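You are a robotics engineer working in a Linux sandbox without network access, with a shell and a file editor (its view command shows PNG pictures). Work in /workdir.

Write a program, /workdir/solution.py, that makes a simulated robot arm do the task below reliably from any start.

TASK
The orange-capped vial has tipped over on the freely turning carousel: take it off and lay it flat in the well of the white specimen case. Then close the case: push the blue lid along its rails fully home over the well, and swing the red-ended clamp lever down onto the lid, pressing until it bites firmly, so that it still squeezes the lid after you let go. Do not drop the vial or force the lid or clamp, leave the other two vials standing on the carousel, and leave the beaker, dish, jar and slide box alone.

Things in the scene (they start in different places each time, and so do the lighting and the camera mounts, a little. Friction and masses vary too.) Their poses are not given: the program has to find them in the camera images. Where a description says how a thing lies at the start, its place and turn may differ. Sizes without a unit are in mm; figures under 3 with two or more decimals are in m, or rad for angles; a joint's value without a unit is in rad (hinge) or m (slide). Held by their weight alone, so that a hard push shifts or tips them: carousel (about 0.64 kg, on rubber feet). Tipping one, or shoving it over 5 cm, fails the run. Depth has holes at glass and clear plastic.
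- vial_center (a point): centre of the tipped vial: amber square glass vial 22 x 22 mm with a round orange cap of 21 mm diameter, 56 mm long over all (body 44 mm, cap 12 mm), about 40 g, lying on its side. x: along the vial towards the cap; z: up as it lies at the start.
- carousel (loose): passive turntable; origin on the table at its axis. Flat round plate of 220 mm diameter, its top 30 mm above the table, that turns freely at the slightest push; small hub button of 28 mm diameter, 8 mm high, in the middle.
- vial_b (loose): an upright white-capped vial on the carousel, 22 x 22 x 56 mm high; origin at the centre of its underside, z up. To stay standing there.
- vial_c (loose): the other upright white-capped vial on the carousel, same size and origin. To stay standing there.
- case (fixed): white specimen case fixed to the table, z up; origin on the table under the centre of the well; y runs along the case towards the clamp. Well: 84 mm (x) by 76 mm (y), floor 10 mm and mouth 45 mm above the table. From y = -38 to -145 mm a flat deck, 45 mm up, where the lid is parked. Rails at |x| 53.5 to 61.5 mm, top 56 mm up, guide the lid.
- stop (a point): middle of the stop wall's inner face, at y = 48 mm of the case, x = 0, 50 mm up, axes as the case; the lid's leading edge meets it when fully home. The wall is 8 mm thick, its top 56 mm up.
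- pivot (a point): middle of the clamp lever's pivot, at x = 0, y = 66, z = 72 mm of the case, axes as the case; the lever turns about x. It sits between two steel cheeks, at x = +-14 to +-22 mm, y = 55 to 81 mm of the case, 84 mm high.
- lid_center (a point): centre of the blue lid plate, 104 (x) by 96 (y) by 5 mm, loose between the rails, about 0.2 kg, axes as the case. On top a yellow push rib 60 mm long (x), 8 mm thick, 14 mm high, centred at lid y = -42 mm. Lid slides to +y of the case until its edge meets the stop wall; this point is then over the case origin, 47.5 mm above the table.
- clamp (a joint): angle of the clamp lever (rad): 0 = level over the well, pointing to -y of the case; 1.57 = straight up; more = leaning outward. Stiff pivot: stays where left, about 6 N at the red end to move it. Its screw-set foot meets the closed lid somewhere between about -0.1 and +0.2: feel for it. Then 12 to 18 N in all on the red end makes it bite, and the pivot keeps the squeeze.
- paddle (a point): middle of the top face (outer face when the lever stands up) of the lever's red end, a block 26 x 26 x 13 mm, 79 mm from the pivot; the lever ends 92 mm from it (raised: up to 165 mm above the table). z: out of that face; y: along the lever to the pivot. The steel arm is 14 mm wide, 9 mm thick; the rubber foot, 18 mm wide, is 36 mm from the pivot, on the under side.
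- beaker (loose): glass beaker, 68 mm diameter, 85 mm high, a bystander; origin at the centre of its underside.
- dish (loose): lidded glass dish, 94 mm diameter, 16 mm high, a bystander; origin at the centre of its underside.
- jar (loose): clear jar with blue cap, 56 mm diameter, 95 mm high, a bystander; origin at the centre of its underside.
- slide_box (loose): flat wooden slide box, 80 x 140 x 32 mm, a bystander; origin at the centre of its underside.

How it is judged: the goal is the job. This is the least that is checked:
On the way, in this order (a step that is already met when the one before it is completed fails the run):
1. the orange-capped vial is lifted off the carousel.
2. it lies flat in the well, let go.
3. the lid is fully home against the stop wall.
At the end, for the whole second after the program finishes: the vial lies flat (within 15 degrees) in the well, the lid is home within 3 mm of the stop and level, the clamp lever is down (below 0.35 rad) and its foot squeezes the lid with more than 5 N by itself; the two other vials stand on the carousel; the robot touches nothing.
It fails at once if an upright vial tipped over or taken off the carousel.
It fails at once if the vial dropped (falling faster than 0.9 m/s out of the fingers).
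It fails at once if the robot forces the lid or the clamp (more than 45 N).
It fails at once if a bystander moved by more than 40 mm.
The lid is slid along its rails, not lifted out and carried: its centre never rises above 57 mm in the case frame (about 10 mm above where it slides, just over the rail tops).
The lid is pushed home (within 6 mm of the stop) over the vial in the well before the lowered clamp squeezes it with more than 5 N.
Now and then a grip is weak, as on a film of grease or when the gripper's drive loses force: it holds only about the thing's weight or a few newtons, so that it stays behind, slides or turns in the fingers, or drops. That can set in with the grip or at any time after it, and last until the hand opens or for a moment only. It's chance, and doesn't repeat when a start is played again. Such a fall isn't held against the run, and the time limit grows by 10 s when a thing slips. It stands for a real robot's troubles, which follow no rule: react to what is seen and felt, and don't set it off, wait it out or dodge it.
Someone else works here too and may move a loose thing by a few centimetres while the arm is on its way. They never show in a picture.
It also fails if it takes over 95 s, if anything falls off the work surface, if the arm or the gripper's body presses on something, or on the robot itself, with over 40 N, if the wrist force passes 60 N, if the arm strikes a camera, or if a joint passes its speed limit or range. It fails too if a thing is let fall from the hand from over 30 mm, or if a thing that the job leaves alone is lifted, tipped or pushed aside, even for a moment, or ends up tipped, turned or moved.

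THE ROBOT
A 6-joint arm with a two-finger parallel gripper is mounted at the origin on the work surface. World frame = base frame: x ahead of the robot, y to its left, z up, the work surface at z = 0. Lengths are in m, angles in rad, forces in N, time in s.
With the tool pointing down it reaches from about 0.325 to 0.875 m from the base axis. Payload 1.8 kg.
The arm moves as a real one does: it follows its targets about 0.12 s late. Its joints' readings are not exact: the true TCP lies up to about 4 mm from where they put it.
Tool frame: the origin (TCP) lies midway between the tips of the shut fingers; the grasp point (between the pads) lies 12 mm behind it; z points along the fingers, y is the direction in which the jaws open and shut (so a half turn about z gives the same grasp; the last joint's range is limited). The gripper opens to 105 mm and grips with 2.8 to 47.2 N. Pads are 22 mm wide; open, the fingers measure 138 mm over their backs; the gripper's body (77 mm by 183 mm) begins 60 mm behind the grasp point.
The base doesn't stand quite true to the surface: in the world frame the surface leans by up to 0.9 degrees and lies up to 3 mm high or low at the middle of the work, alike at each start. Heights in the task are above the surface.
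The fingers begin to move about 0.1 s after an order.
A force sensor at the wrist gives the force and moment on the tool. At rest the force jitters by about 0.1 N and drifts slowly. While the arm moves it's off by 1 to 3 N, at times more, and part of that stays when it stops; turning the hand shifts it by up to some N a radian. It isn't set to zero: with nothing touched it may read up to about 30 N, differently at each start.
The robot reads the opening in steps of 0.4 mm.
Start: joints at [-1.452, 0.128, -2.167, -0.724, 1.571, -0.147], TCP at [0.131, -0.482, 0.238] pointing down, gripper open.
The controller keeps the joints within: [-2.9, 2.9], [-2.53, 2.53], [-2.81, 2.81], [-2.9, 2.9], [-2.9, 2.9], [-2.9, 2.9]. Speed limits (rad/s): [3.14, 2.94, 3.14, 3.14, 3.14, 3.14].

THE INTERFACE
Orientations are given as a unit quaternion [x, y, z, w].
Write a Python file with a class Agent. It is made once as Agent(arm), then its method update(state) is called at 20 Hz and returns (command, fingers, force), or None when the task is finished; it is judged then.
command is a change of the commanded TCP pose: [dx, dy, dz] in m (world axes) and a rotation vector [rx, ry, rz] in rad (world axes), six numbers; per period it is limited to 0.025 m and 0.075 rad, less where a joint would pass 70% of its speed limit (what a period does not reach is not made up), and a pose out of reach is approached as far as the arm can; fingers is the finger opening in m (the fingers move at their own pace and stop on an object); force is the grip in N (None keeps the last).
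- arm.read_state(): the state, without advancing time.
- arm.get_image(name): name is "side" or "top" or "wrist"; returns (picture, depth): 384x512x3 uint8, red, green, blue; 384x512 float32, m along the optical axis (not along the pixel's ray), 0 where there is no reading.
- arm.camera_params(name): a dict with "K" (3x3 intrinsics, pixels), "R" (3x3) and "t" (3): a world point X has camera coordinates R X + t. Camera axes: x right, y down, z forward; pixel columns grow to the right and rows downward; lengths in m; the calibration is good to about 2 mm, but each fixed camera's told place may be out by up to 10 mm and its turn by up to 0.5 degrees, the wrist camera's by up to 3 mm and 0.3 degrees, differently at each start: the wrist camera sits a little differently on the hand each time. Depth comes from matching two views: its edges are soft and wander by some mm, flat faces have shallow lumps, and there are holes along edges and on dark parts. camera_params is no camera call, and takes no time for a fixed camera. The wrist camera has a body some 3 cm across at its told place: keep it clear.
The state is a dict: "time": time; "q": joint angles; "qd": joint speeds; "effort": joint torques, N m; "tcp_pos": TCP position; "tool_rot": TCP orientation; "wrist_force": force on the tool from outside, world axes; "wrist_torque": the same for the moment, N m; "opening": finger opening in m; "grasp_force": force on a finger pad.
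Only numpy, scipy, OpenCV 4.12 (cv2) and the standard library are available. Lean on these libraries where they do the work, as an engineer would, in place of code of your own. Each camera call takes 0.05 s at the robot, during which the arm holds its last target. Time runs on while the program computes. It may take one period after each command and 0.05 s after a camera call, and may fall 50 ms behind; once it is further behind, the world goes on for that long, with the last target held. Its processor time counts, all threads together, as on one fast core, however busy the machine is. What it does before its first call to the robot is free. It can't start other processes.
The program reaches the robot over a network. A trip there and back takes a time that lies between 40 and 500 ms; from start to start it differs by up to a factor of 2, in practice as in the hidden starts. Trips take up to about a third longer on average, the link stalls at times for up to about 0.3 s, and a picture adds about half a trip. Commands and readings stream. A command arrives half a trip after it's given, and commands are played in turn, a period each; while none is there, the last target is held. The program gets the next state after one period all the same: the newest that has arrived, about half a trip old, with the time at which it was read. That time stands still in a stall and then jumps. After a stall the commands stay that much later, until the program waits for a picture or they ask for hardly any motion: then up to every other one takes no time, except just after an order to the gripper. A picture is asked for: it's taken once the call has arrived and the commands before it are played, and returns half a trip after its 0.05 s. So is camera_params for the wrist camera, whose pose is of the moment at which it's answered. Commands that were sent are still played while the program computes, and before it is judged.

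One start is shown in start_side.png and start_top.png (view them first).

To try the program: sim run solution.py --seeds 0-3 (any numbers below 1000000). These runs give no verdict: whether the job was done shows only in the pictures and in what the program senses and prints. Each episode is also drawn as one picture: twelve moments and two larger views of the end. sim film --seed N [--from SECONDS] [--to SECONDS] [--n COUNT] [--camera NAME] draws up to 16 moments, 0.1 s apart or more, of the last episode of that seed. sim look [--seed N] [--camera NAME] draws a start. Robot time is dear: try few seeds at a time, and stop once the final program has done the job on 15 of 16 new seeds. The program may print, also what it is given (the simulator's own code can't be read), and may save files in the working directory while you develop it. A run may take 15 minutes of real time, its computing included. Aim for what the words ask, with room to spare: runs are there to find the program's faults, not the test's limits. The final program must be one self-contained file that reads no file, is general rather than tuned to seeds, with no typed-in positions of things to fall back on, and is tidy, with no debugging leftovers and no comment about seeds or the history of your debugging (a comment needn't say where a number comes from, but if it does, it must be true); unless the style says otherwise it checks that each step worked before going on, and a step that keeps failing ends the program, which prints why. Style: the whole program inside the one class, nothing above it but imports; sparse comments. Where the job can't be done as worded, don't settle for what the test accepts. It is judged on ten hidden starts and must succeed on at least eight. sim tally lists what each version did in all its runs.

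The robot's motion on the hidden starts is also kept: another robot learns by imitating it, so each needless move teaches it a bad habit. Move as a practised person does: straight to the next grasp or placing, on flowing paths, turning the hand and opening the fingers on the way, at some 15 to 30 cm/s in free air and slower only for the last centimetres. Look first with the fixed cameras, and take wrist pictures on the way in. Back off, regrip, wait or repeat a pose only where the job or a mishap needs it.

```bash
cd /workdir; ls -la; sim --help; nproc; python3 -V
```

View /workdir/start_side.png

View /workdir/start_top.png

```text
total 528
drwxr-xr-x  3 agent agent   4096 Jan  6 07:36 .
drwxr-xr-x 23 root  root    4096 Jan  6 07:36 ..
drwxr-xr-x  2 agent agent   4096 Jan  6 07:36 pics
-rw-r--r--  1 agent agent 276407 Jan  1  1970 start_side.png
-rw-r--r--  1 agent agent 245828 Jan  1  1970 start_top.png
usage: sim [-h] {run,look,film,tally} ...

positional arguments:
  {run,look,film,tally}

options:
  -h, --help            show this help message and exit
4
Python 3.13.15
```

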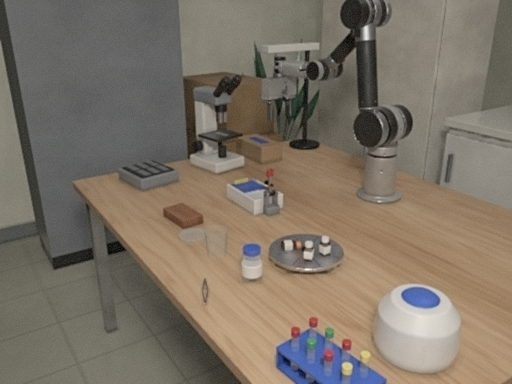

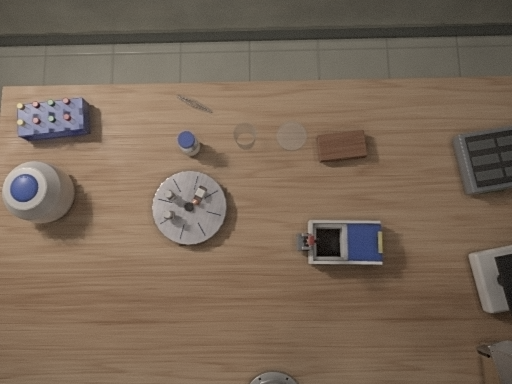

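```bash
cd /workdir; for c in run look film tally; do sim $c --help; done; ls pics; python3 -c "import scipy,cv2,numpy;print(scipy.__version__,numpy.__version__)"; python3 -c "import matplotlib"
```

```text
usage: sim run [-h] [--seeds SEEDS] [--film] program

positional arguments:
  program

options:
  -h, --help     show this help message and exit
  --seeds SEEDS
  --film
usage: sim look [-h] [--seed SEED] [--camera CAMERA]

options:
  -h, --help       show this help message and exit
  --seed SEED
  --camera CAMERA
usage: sim film [-h] [--seed SEED] [--from START] [--to STOP] [--n N]
                [--camera CAMERA]

options:
  -h, --help       show this help message and exit
  --seed SEED
  --from START
  --to STOP
  --n N
  --camera CAMERA
usage: sim tally [-h] [program]

positional arguments:
  program

options:
  -h, --help  show this help message and exit
1.16.1 2.3.5
Traceback (most recent call last):
  File "<string>", line 1, in <module>
    import matplotlib
ModuleNotFoundError: No module named 'matplotlib'
```

```bash
cd /workdir; mkdir -p d; cat > probe.py <<'E'
import numpy as np, pickle, time, os
class Agent:
    def __init__(s, arm):
        s.arm=arm
    def update(s, st):
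        print(st)
        d={}
        for n in ['top','side','wrist']:
            d[n]=s.arm.get_image(n)+(s.arm.camera_params(n),)
            print(n,d[n][2], s.arm.read_state()['time'])
        d['st']=st
        k=len(os.listdir('d'))
        pickle.dump(d,open(f'd/p{time.time_ns()}.pkl','wb'))
        return None
E
time sim run probe.py --seeds 0-1; ls d pics
```

```text
seed 0: ran (2.73 s)
  peaks (forces smoothed over 0.04 s; joint_speed as a share of its limit): {'wrist_N': 0.01, 'joint_speed': 0.0}
  printed:
    {'time': 0.0, 'q': array([-1.45170238,  0.12880443, -2.16789639, -0.72374183,  1.57079964,
           -0.14670285]), 'qd': array([ 7.19991054e-04, -2.99744700e-04, -1.61674060e-03,  3.49589067e-05,
           -1.11638258e-03, -2.50788396e-05]), 'effort': array([ 4.78743775e-02, -1.66425069e+01,  1.93442623e+01, -3.31500716e+00,
           -3.13861296e-03,  7.96832540e-03]), 'tcp_pos': array([ 0.13128244, -0.48186637,  0.23758221]), 'tool_rot': array([ 7.94568025e-01, -6.07174180e-01, -7.52799784e-04, -7.76254498e-04]), 'wrist_force': array([  3.60158473,   6.95448156, -11.65081257]), 'wrist_torque': array([ 0.24122401, -0.01137538,  0.06857703]), 'grasp_force': 0.0, 'opening': 0.105276}
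    top {'K': array([[421.47208021,   0.        , 252.66038342],
           [  0.        , 421.47208021, 186.48435008],
           [  0.        ,   0.        ,   1.        ]]), 'R': array([[-0.01016345, -0.99994076, -0.00389517],
           [-0.9886344 ,  0.0106327 , -0.1499632 ],
           [ 0.14999573,  0.00232675, -0.98868391]]), 't': array([0.03200987, 0.6044298 , 1.16577291])} 0.2833
    side {'K': array([[488.42638638,   0.        , 256.53640091],
           [  0.        , 488.42638638, 197.45043218],
           [  0.        ,   0.        ,   1.        ]]), 'R': array([[-0.83610079,  0.54779251,  0.02930579],
           [ 0.18203998,  0.32745083, -0.92716633],
           [-0.51749098, -0.76986968, -0.37350204]]), 't': array([ 0.47963935, -0.01349895,  1.90085266])} 0.6833
    wrist {'K': array([[317.81298832,   0.        , 256.00113613],
           [  0.        , 317.81298832, 187.59527369],
           [  0.        ,   0.        ,   1.        ]]), 'R': array([[-9.64756387e-01, -2.63143820e-01, -6.65424072e-04],
           [-2.53125005e-01,  9.27327615e-01,  2.75665062e-01],
           [-7.19224912e-02,  2.66118064e-01, -9.61253521e-01]]), 't': array([-0.01086377,  0.44457584,  0.5332033 ])} 1.3167
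seed 1: ran (2.54 s)
  peaks (forces smoothed over 0.04 s; joint_speed as a share of its limit): {'wrist_N': 0.01, 'joint_speed': 0.0}
  printed:
    {'time': 0.0, 'q': array([-1.45170087,  0.12880582, -2.16789849, -0.72374333,  1.57080007,
           -0.14669887]), 'qd': array([-0.00018369,  0.00033729, -0.001424  ,  0.00052445,  0.00139829,
            0.00111516]), 'effort': array([ 5.22270091e-02, -1.66688272e+01,  1.93541966e+01, -3.31202636e+00,
            1.90414290e-02,  1.86310824e-02]), 'tcp_pos': array([ 0.13128318, -0.48186553,  0.2375809 ]), 'tool_rot': array([ 7.94567271e-01, -6.07175165e-01, -7.53341055e-04, -7.77112186e-04]), 'wrist_force': array([ 1.04454338, -6.60692659, -3.00369946]), 'wrist_torque': array([ 0.02426409, -0.00190506,  0.02393248]), 'grasp_force': 0.0, 'opening': 0.105276}
    top {'K': array([[421.47208021,   0.        , 252.66038342],
           [  0.        , 421.47208021, 186.48435008],
           [  0.        ,   0.        ,   1.        ]]), 'R': array([[-0.01982964, -0.99973093, -0.0120352 ],
           [-0.98708258,  0.02149004, -0.15876449],
           [ 0.15898041,  0.00873149, -0.98724313]]), 't': array([0.0579702 , 0.5949977 , 1.18131022])} 0.25
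    side {'K': array([[488.42638638,   0.        , 256.53640091],
           [  0.        , 488.42638638, 197.45043218],
           [  0.        ,   0.        ,   1.        ]]), 'R': array([[-0.82474708,  0.56533041, -0.01392073],
           [ 0.22506892,  0.30556579, -0.92518838],
           [-0.51878342, -0.76617954, -0.37925279]]), 't': array([ 0.46447808, -0.03847973,  1.91827562])} 0.6
    wrist {'K': array([[317.81298832,   0.        , 256.00113613],
           [  0.        , 317.81298832, 187.59527369],
           [  0.        ,   0.        ,   1.        ]]), 'R': array([[-9.64756446e-01, -2.63143606e-01, -6.65679915e-04],
           [-2.53124872e-01,  9.27327670e-01,  2.75664997e-01],
           [-7.19221781e-02,  2.66118083e-01, -9.61253539e-01]]), 't': array([-0.01085935,  0.44457602,  0.53320427])} 1.1417
2 run
d:
p1799221026579877890.pkl
p1799221026621439082.pkl

pics:

real	0m3.500s
user	0m0.022s
sys	0m0.004s
```

```bash
cd /workdir; ls -R . | head -30; for s in 2 3 4 5 6 7; do sim look --seed $s --camera top; done; cat > v.py <<'E'
import pickle,glob,cv2,numpy as np
from scipy.spatial.transform import Rotation as Ro
f=sorted(glob.glob('d/p*'))
d=pickle.load(open(f[0],'rb'))
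for n in ['top','side','wrist']:
    p=d[n][2]; print(n,-p['R'].T@p['t'])
Rt=Ro.from_quat(d['st']['tool_rot']).as_matrix();p=d['wrist'][2]
print(Rt.T@(-p['R'].T@p['t']-d['st']['tcp_pos']),Rt.T@p['R'].T,Rt)
def H(n):
    im,dp,p=d[n]
    v,u=np.mgrid[:384,:512]
    X=(np.stack([u,v,np.ones_like(u)],-1)@np.linalg.inv(p['K']).T*dp[...,None]-p['t'])@p['R']
    h=cv2.applyColorMap(np.clip((X[...,2]+.02)/.12*255,0,255).astype('u1'),cv2.COLORMAP_TURBO);h[dp==0]=0
    return im[...,::-1],h
a,b=H('top');c,e=H('wrist');g,h=H('side')
r=lambda x:cv2.resize(x,None,fx=4,fy=4,interpolation=cv2.INTER_NEAREST)
cv2.imwrite('o.png',np.vstack([r(a[150:290,130:410]),r(b[150:290,130:410])]))
cv2.imwrite('o2.png',np.vstack([np.hstack([c,e]),np.hstack([g,h])]))
E
python3 v.py
```

View /workdir/o.png

View /workdir/o2.png

```text
.:
d
pics
probe.py
start_side.png
start_top.png

./d:
p1799221026579877890.pkl
p1799221026621439082.pkl

./pics:
picture: /workdir/pics/look_1.png
picture: /workdir/pics/look_2.png
picture: /workdir/pics/look_3.png
picture: /workdir/pics/look_4.png
picture: /workdir/pics/look_5.png
picture: /workdir/pics/look_6.png
top [0.42302447 0.02286879 1.24334782]
side [1.38715829 1.20508622 0.68340036]
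wrist [ 0.14040168 -0.55702122  0.38998229]
[ 0.07458495  0.01089383 -0.15256345] [[ 4.83771024e-04 -9.61840967e-01 -2.73608700e-01]
 [ 9.99999823e-01  5.59699643e-04 -1.99449459e-04]
 [ 3.44977353e-04 -2.73608556e-01  9.61841068e-01]] [[ 2.62677898e-01 -9.64883546e-01 -2.53657900e-04]
 [-9.64881209e-01 -2.62677826e-01  2.14773519e-03]
 [-2.13894465e-03 -3.19412823e-04 -9.99997661e-01]]
```

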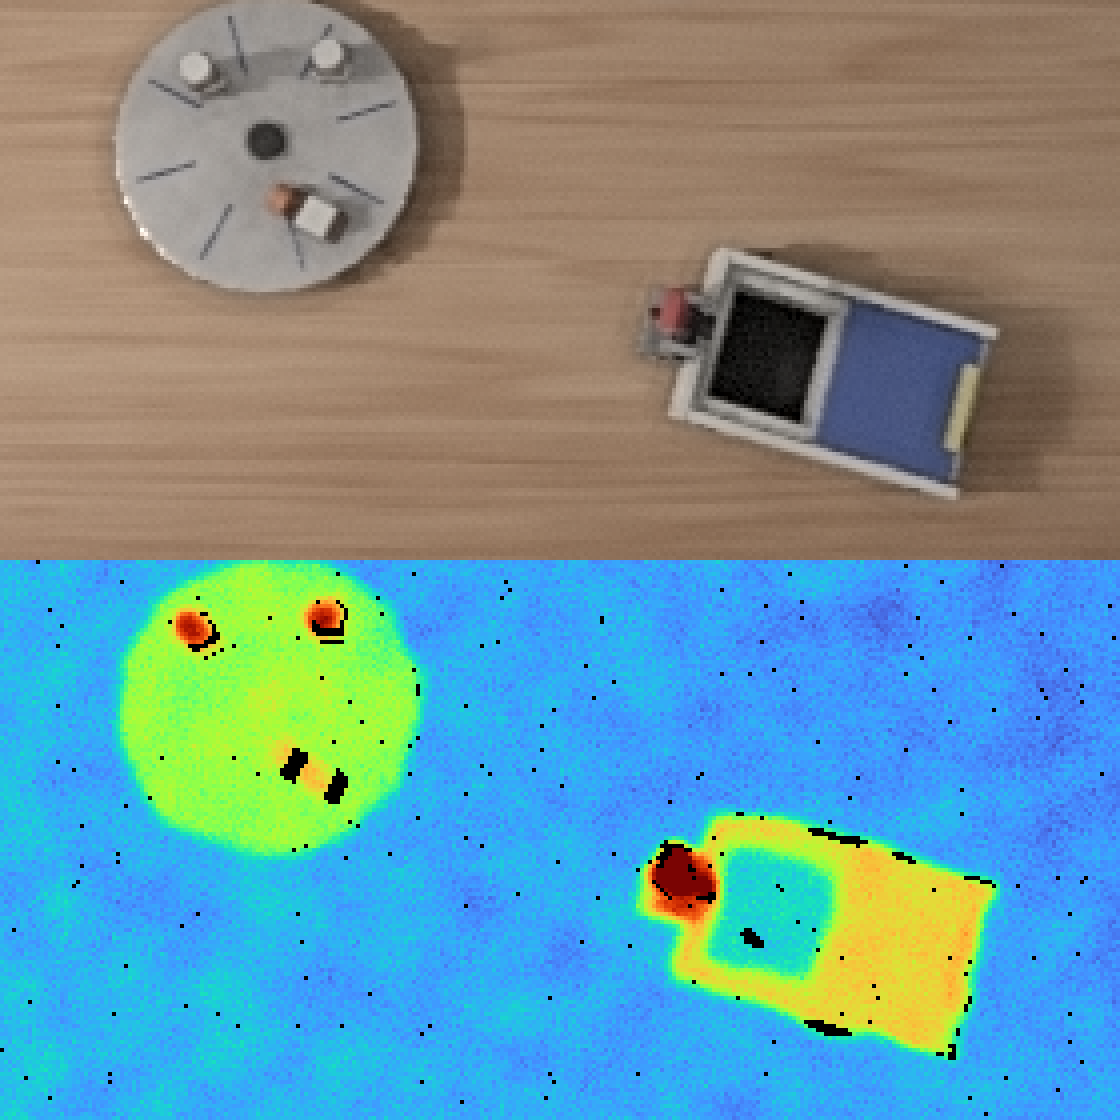

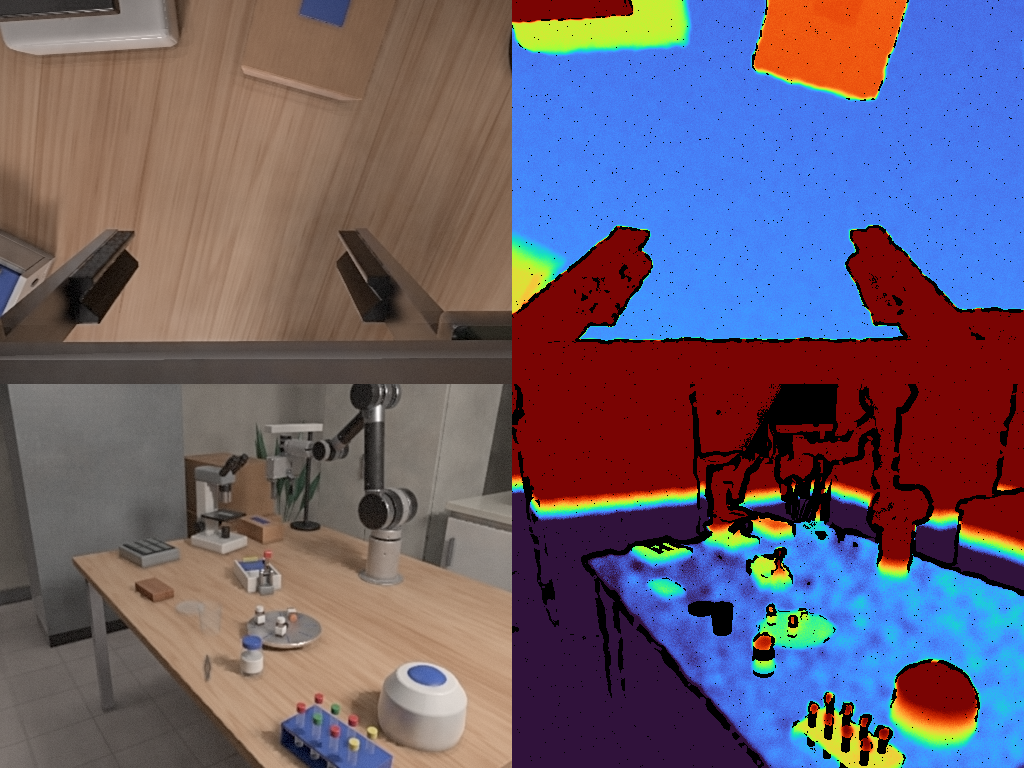

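```bash
cd /workdir; for s in 8 9 10 11 12 13; do sim look --seed $s --camera top >/dev/null; done; python3 -c "
import cv2,numpy as np
I=[cv2.imread(f'pics/look_{i}.png') for i in range(1,13)]
print(I[0].shape)
I=[cv2.resize(i[70:340,90:450],None,fx=1.5,fy=1.5,interpolation=cv2.INTER_CUBIC) for i in I]
cv2.imwrite('o.png',np.vstack([np.hstack(I[i:i+3]) for i in (0,3,6,9)]))"
```

View /workdir/o.png

```text
(384, 512, 3)
```

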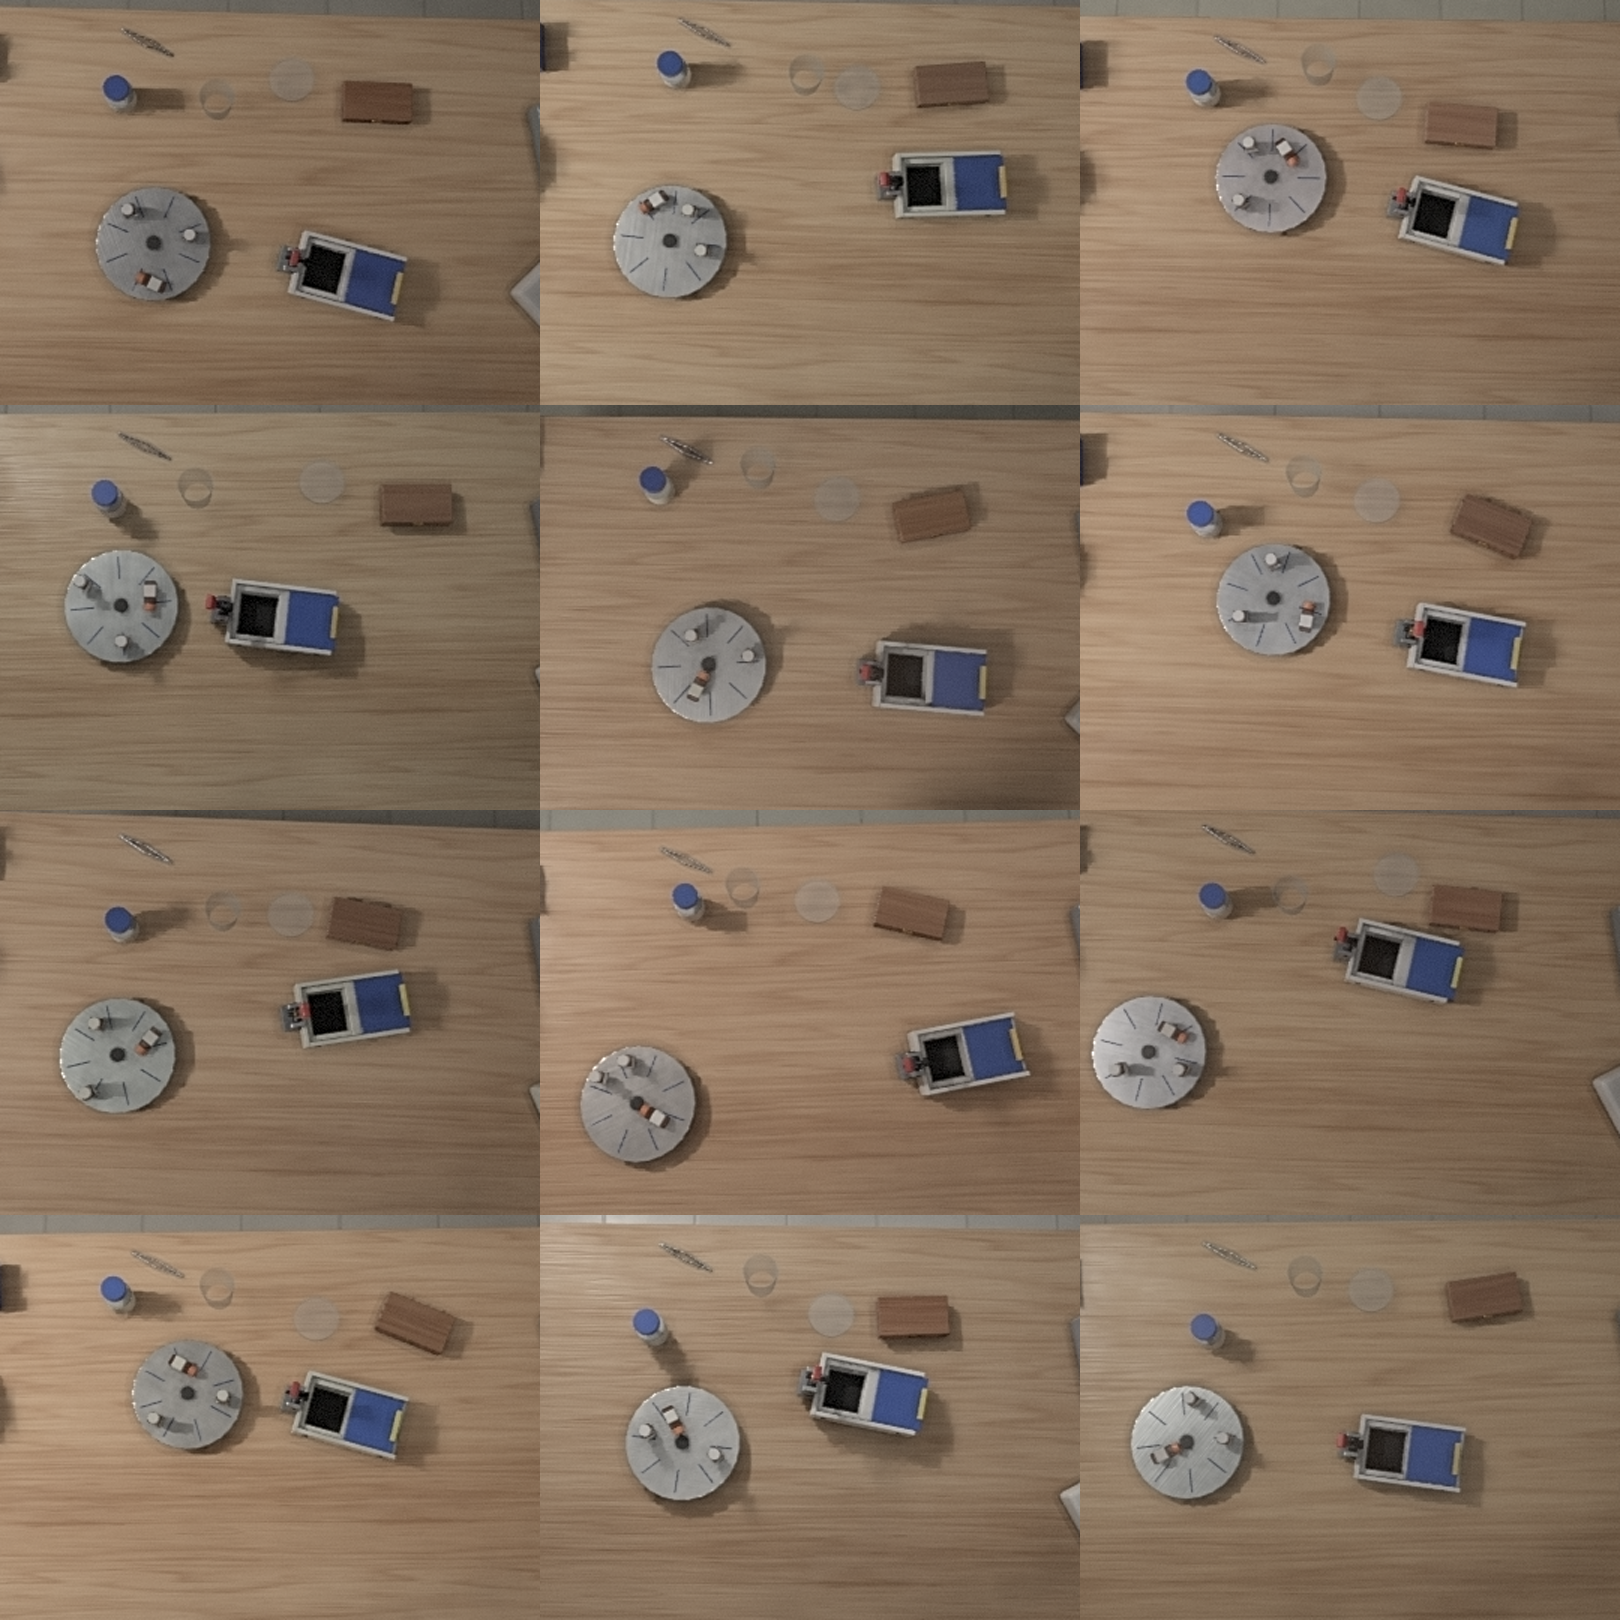

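```bash
cd /workdir; cat > probe.py <<'E'
import numpy as np, pickle, time, os
class Agent:
    def __init__(s, arm):
        s.arm=arm
    def update(s, st):
        d={}
        for n in ['top','side']:
            d[n]=s.arm.get_image(n)+(s.arm.camera_params(n),)
        print(s.arm.read_state()['time'])
        d['st']=st
        pickle.dump(d,open(f'd/p{time.time_ns()}.pkl','wb'))
        return None
E
sim run probe.py --seeds 2-13 | grep -v peaks | tr '\n' ' '; cat > v.py <<'E'
import pickle,glob,cv2,numpy as np
T=[]
for f in sorted(glob.glob('d/p*')):
    im,dp,p=pickle.load(open(f,'rb'))['top']
    v,u=np.mgrid[:384,:512]
    X=(np.stack([u,v,np.ones_like(u)],-1)@np.linalg.inv(p['K']).T*dp[...,None]-p['t'])@p['R']
    m=(dp>0)&(X[...,0]>.25)&(X[...,0]<.85)&(abs(X[...,1])<.45)
    P=X[m];k=abs(P[:,2])<.02
    for i in range(4):
        A=np.c_[P[:,0]-.55,P[:,1],np.ones(len(P))];c=np.linalg.lstsq(A[k],P[k,2],rcond=None)[0];r=P[:,2]-A@c;k=abs(r)<.008
    h=X[...,2]-(c[0]*(X[...,0]-.55)+c[1]*X[...,1]+c[2])
    hsv=cv2.cvtColor(im,cv2.COLOR_RGB2HSV)
    mk=(m&(h>.018)&(h<.04)&(hsv[...,1]<60)).astype('u1');mk=cv2.morphologyEx(mk,cv2.MORPH_OPEN,np.ones((5,5)))
    n,l,s,ce=cv2.connectedComponentsWithStats(mk);i=1+s[1:,4].argmax();x,y=ce[i].astype(int)
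    print(c.round(4),r[k].std().round(4),np.median(h[l==i]).round(4),np.median(X[l==i],0).round(3),np.median(im[l==i],0))
    T.append(cv2.resize(im[y-45:y+45,x-45:x+45,::-1],None,fx=4,fy=4,interpolation=cv2.INTER_NEAREST))
cv2.imwrite('o.png',np.vstack([np.hstack(T[i:i+4]) for i in (0,4,8)]))
E
echo; python3 v.py
```

View /workdir/o.png

```text
seed 2: ran (2.18 s)   printed:     0.7583 seed 3: ran (2.09 s)   printed:     0.6833 seed 4: ran (2.06 s)   printed:     0.6417 seed 5: ran (2.15 s)   printed:     0.7167 seed 6: ran (2.13 s)   printed:     0.7083 seed 7: ran (1.87 s)   printed:     0.5 seed 8: ran (2.19 s)   printed:     0.7667 seed 9: ran (1.92 s)   printed:     0.5417 seed 10: ran (2.0 s)   printed:     0.6 seed 11: ran (2.1 s)   printed:     0.6833 seed 12: ran (2.29 s)   printed:     0.85 seed 13: ran (1.97 s)   printed:     0.5833 12 run 
[-0.0047  0.007   0.0064] 0.0031 0.0306 [0.605 0.191 0.038] [157. 152. 149.]
[-0.0055  0.0137 -0.0029] 0.0031 0.03 [0.553 0.301 0.031] [131. 131. 125.]
[-0.0014  0.0059  0.0021] 0.0031 0.0303 [0.472 0.201 0.034] [114. 112. 110.]
[-0.0051  0.0056 -0.0032] 0.0031 0.0306 [0.545 0.269 0.029] [132. 133. 131.]
[-0.0073  0.0052 -0.004 ] 0.0031 0.0298 [0.592 0.15  0.026] [144. 138. 135.]
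[-0.0063  0.0004  0.0088] 0.0031 0.0302 [0.443 0.27  0.04 ] [146. 144. 141.]
[-0.0054  0.0064  0.0027] 0.0031 0.0298 [0.456 0.254 0.035] [135. 136. 131.]
[-0.004  -0.0006  0.0046] 0.0031 0.0295 [0.44  0.161 0.034] [138. 135. 131.]
[0.0019 0.0041 0.0045] 0.003 0.03 [0.562 0.149 0.035] [143. 141. 140.]
[-0.0035  0.0049  0.0079] 0.0031 0.0296 [0.39  0.319 0.04 ] [138. 132. 127.]
[-0.0093  0.0044  0.001 ] 0.0031 0.03 [0.588 0.159 0.031] [138. 135. 129.]
[-0.0081  0.0119 -0.0039] 0.0031 0.03 [0.441 0.361 0.031] [151. 148. 146.]
[0.0024 0.0065 0.0019] 0.0031 0.03 [0.5   0.314 0.034] [151. 151. 147.]
[-0.0005  0.01    0.0068] 0.003 0.0299 [0.493 0.224 0.039] [153. 151. 147.]
```

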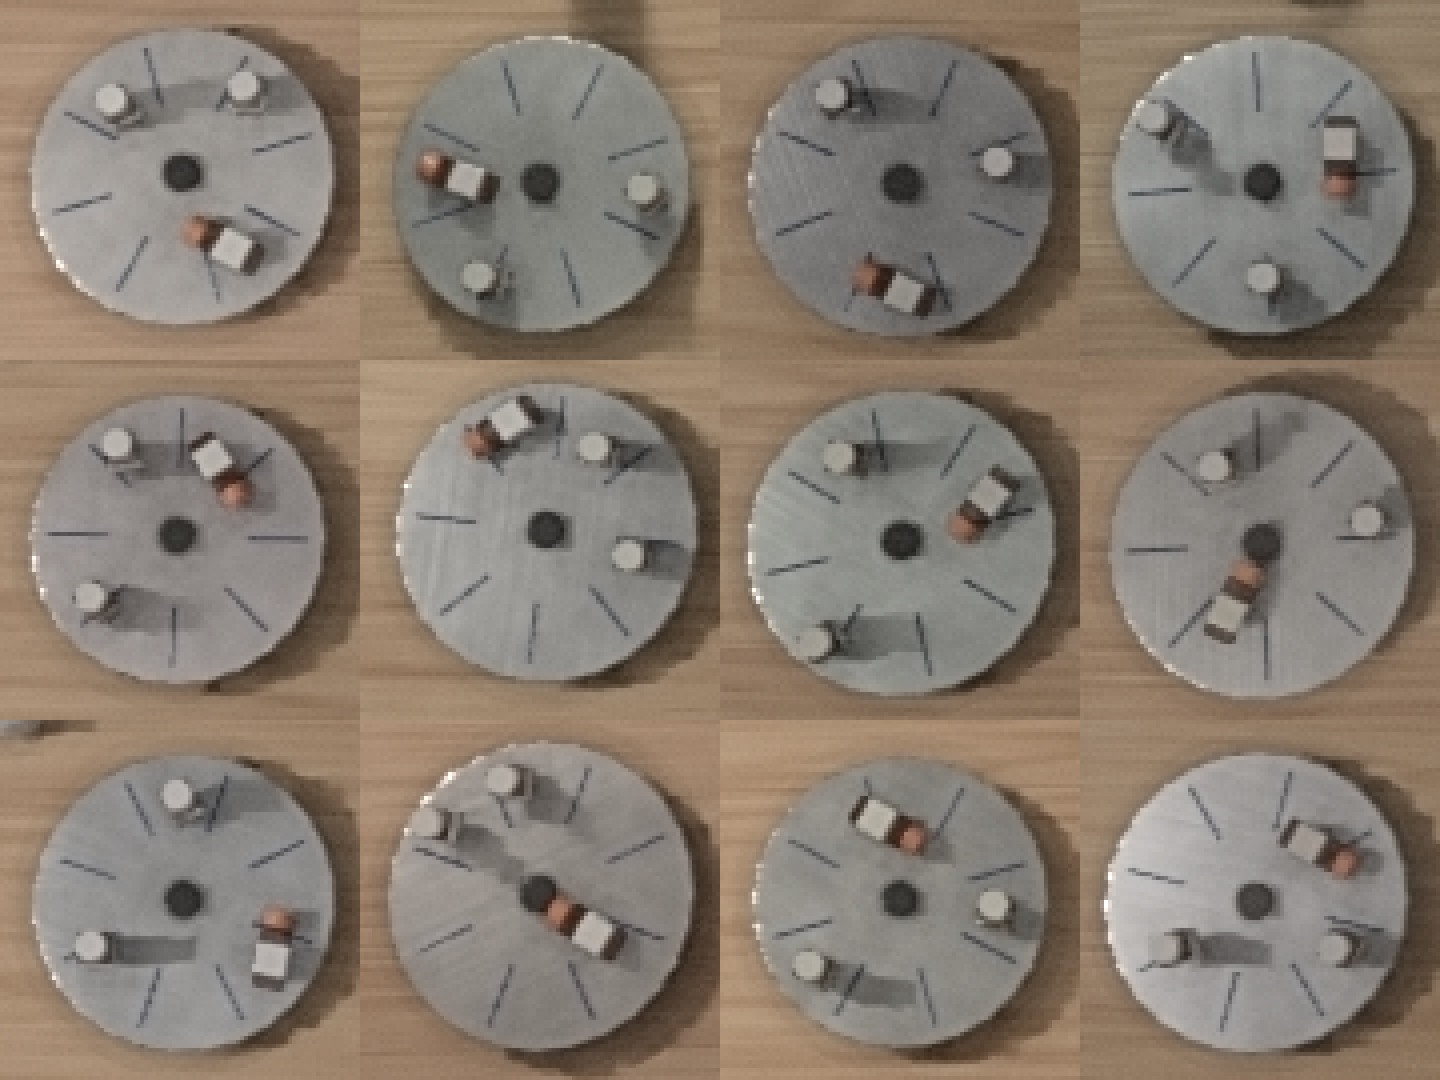

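```bash
cd /workdir; mkdir -p w; cat > probe.py <<'E'
import numpy as np, pickle, time, cv2
from scipy.spatial.transform import Rotation as Ro
class Agent:
    def __init__(s, arm):
        s.arm=arm; s.g=s.job(); s.f=.04; s.L=[];s.P=[]
    def update(s, st):
        s.st=st; s.L.append((st,getattr(s,'p',None)))
        c=next(s.g,None)
        if c is None: pickle.dump((s.P,s.L),open(f'w/p{time.time_ns()}.pkl','wb'));return None
        return c,s.f,15
    def R(s,yaw): return Ro.from_euler('z',yaw)*Ro.from_euler('x',np.pi)
    def go(s,p,yaw,T):
        a=s.p.copy();b=np.r_[p,yaw];n=int(T*20)
        for i in range(1,n+1):
            u=i/n;q=a+(b-a)*u**3*(10-15*u+6*u*u);d=q-s.p;s.p=q
            yield np.r_[d[:3],0,0,d[3]]
    def pic(s):
        for i in range(2): yield np.zeros(6)
        t=s.st['time'];im=s.arm.get_image('wrist');a=s.arm.read_state();cp=s.arm.camera_params('wrist');b=s.arm.read_state()
        print(t,a['time'],b['time'],s.p.round(4),a['tcp_pos'].round(4),b['tcp_pos'].round(4),a['opening'])
        s.P.append(im+(cp,a,b))
    def job(s):
        M=Ro.from_quat(s.st['tool_rot']).as_matrix();s.p=np.r_[s.st['tcp_pos'],np.arctan2(M[1,0],M[0,0])]
        im,dp=s.arm.get_image('top');p=s.arm.camera_params('top')
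        v,u=np.mgrid[:384,:512]
        X=(np.stack([u,v,np.ones_like(u)],-1)@np.linalg.inv(p['K']).T*dp[...,None]-p['t'])@p['R']
        m=(dp>0)&(X[...,0]>.25)&(X[...,0]<.75)&(abs(X[...,1])<.45);hsv=cv2.cvtColor(im,cv2.COLOR_RGB2HSV)
        def blob(k):
            n,l,st,ce=cv2.connectedComponentsWithStats((k&m).astype('u1'));return np.median(X[l==1+st[1:,4].argmax()],0)
        lid=blob((abs(hsv[...,0]-113.)<10)&(hsv[...,1]>80))
        well=blob((hsv[...,2]<50)&(np.linalg.norm(X-lid,axis=-1)<.16))
        cap=blob((abs(hsv[...,0]-9.)<5)&(hsv[...,1]>120)&(X[...,2]>.03)&(X[...,1]>0)&(X[...,2]<.07))
        print(lid,well,cap)
        yaw=np.arctan2(*(lid-well)[1::-1]);d=np.r_[np.cos(yaw),np.sin(yaw),0]
        yield from s.go(np.r_[cap[:2],.2],-1.,2.5)
        yield from s.go(np.r_[cap[:2],.12],-1.,.8)
        yield from s.pic()
        yield from s.go(np.r_[cap[:2],.21],-1.,.8)
        yield from s.go(np.r_[well[:2],.21],yaw,2)
        s.f=.022
        yield from s.go(np.r_[well[:2],.13]+.01*d,yaw,.8)
        yield from s.pic()
        s.f=.0
        yield from s.go(np.r_[well[:2],.085]+.04*d,yaw,.8)
        yield from s.pic()
        yield from s.go(np.r_[well[:2],.21]+.04*d,yaw,.8)
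        yield from s.go(np.r_[well[:2],.2]-.1*d,yaw,1)
        yield from s.pic()
E
sim run probe.py --seeds 0-2; python3 -c "
import pickle,glob,cv2,numpy as np
cv2.imwrite('o.png',np.vstack([np.hstack([p[0][...,::-1] for p in pickle.load(open(f,'rb'))[0]]) for f in sorted(glob.glob('w/p*'))]))"; ls pics
```

View /workdir/o.png

```text
seed 0: stopped at 0.40 s: the program stopped with an error, or used up its computing time (0.4 s)
  peaks (forces smoothed over 0.04 s; joint_speed as a share of its limit): {'wrist_N': 0.01, 'joint_speed': 0.0}
  printed:
    Traceback (most recent call last):
      File "/workdir/probe.py", line 8, in update
        c=next(s.g,None)
      File "/workdir/probe.py", line 32, in job
        cap=blob((abs(hsv[...,0]-9.)<5)&(hsv[...,1]>120)&(X[...,2]>.03)&(X[...,1]>0)&(X[...,2]<.07))
      File "/workdir/probe.py", line 29, in blob
        n,l,st,ce=cv2.connectedComponentsWithStats((k&m).astype('u1'));return np.median(X[l==1+st[1:,4].argmax()],0)
                                                                                               ~~~~~~~~~~~~~~~^^
    ValueError: attempt to get argmax of an empty sequence
seed 1: stopped at 0.35 s: the program stopped with an error, or used up its computing time (0.35 s)
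  peaks (forces smoothed over 0.04 s; joint_speed as a share of its limit): {'wrist_N': 0.01, 'joint_speed': 0.0}
  printed:
    Traceback (most recent call last):
      File "/workdir/probe.py", line 8, in update
        c=next(s.g,None)
      File "/workdir/probe.py", line 32, in job
        cap=blob((abs(hsv[...,0]-9.)<5)&(hsv[...,1]>120)&(X[...,2]>.03)&(X[...,1]>0)&(X[...,2]<.07))
      File "/workdir/probe.py", line 29, in blob
        n,l,st,ce=cv2.connectedComponentsWithStats((k&m).astype('u1'));return np.median(X[l==1+st[1:,4].argmax()],0)
                                                                                               ~~~~~~~~~~~~~~~^^
    ValueError: attempt to get argmax of an empty sequence
seed 2: stopped at 0.44 s: the program stopped with an error, or used up its computing time (0.44 s)
  peaks (forces smoothed over 0.04 s; joint_speed as a share of its limit): {'wrist_N': 0.01, 'joint_speed': 0.0}
  printed:
    Traceback (most recent call last):
      File "/workdir/probe.py", line 8, in update
        c=next(s.g,None)
      File "/workdir/probe.py", line 32, in job
        cap=blob((abs(hsv[...,0]-9.)<5)&(hsv[...,1]>120)&(X[...,2]>.03)&(X[...,1]>0)&(X[...,2]<.07))
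      File "/workdir/probe.py", line 29, in blob
        n,l,st,ce=cv2.connectedComponentsWithStats((k&m).astype('u1'));return np.median(X[l==1+st[1:,4].argmax()],0)
                                                                                               ~~~~~~~~~~~~~~~^^
    ValueError: attempt to get argmax of an empty sequence
3 run
look_1.png
look_10.png
look_11.png
look_12.png
look_2.png
look_3.png
look_4.png
look_5.png
look_6.png
look_7.png
look_8.png
look_9.png
Traceback (most recent call last):
  File "<string>", line 3, in <module>
    cv2.imwrite('o.png',np.vstack([np.hstack([p[0][...,::-1] for p in pickle.load(open(f,'rb'))[0]]) for f in sorted(glob.glob('w/p*'))]))
                        ~~~~~~~~~^^^^^^^^^^^^^^^^^^^^^^^^^^^^^^^^^^^^^^^^^^^^^^^^^^^^^^^^^^^^^^^^^^^^^^^^^^^^^^^^^^^^^^^^^^^^^^^^^^^^^^^^
ValueError: need at least one array to concatenate
```

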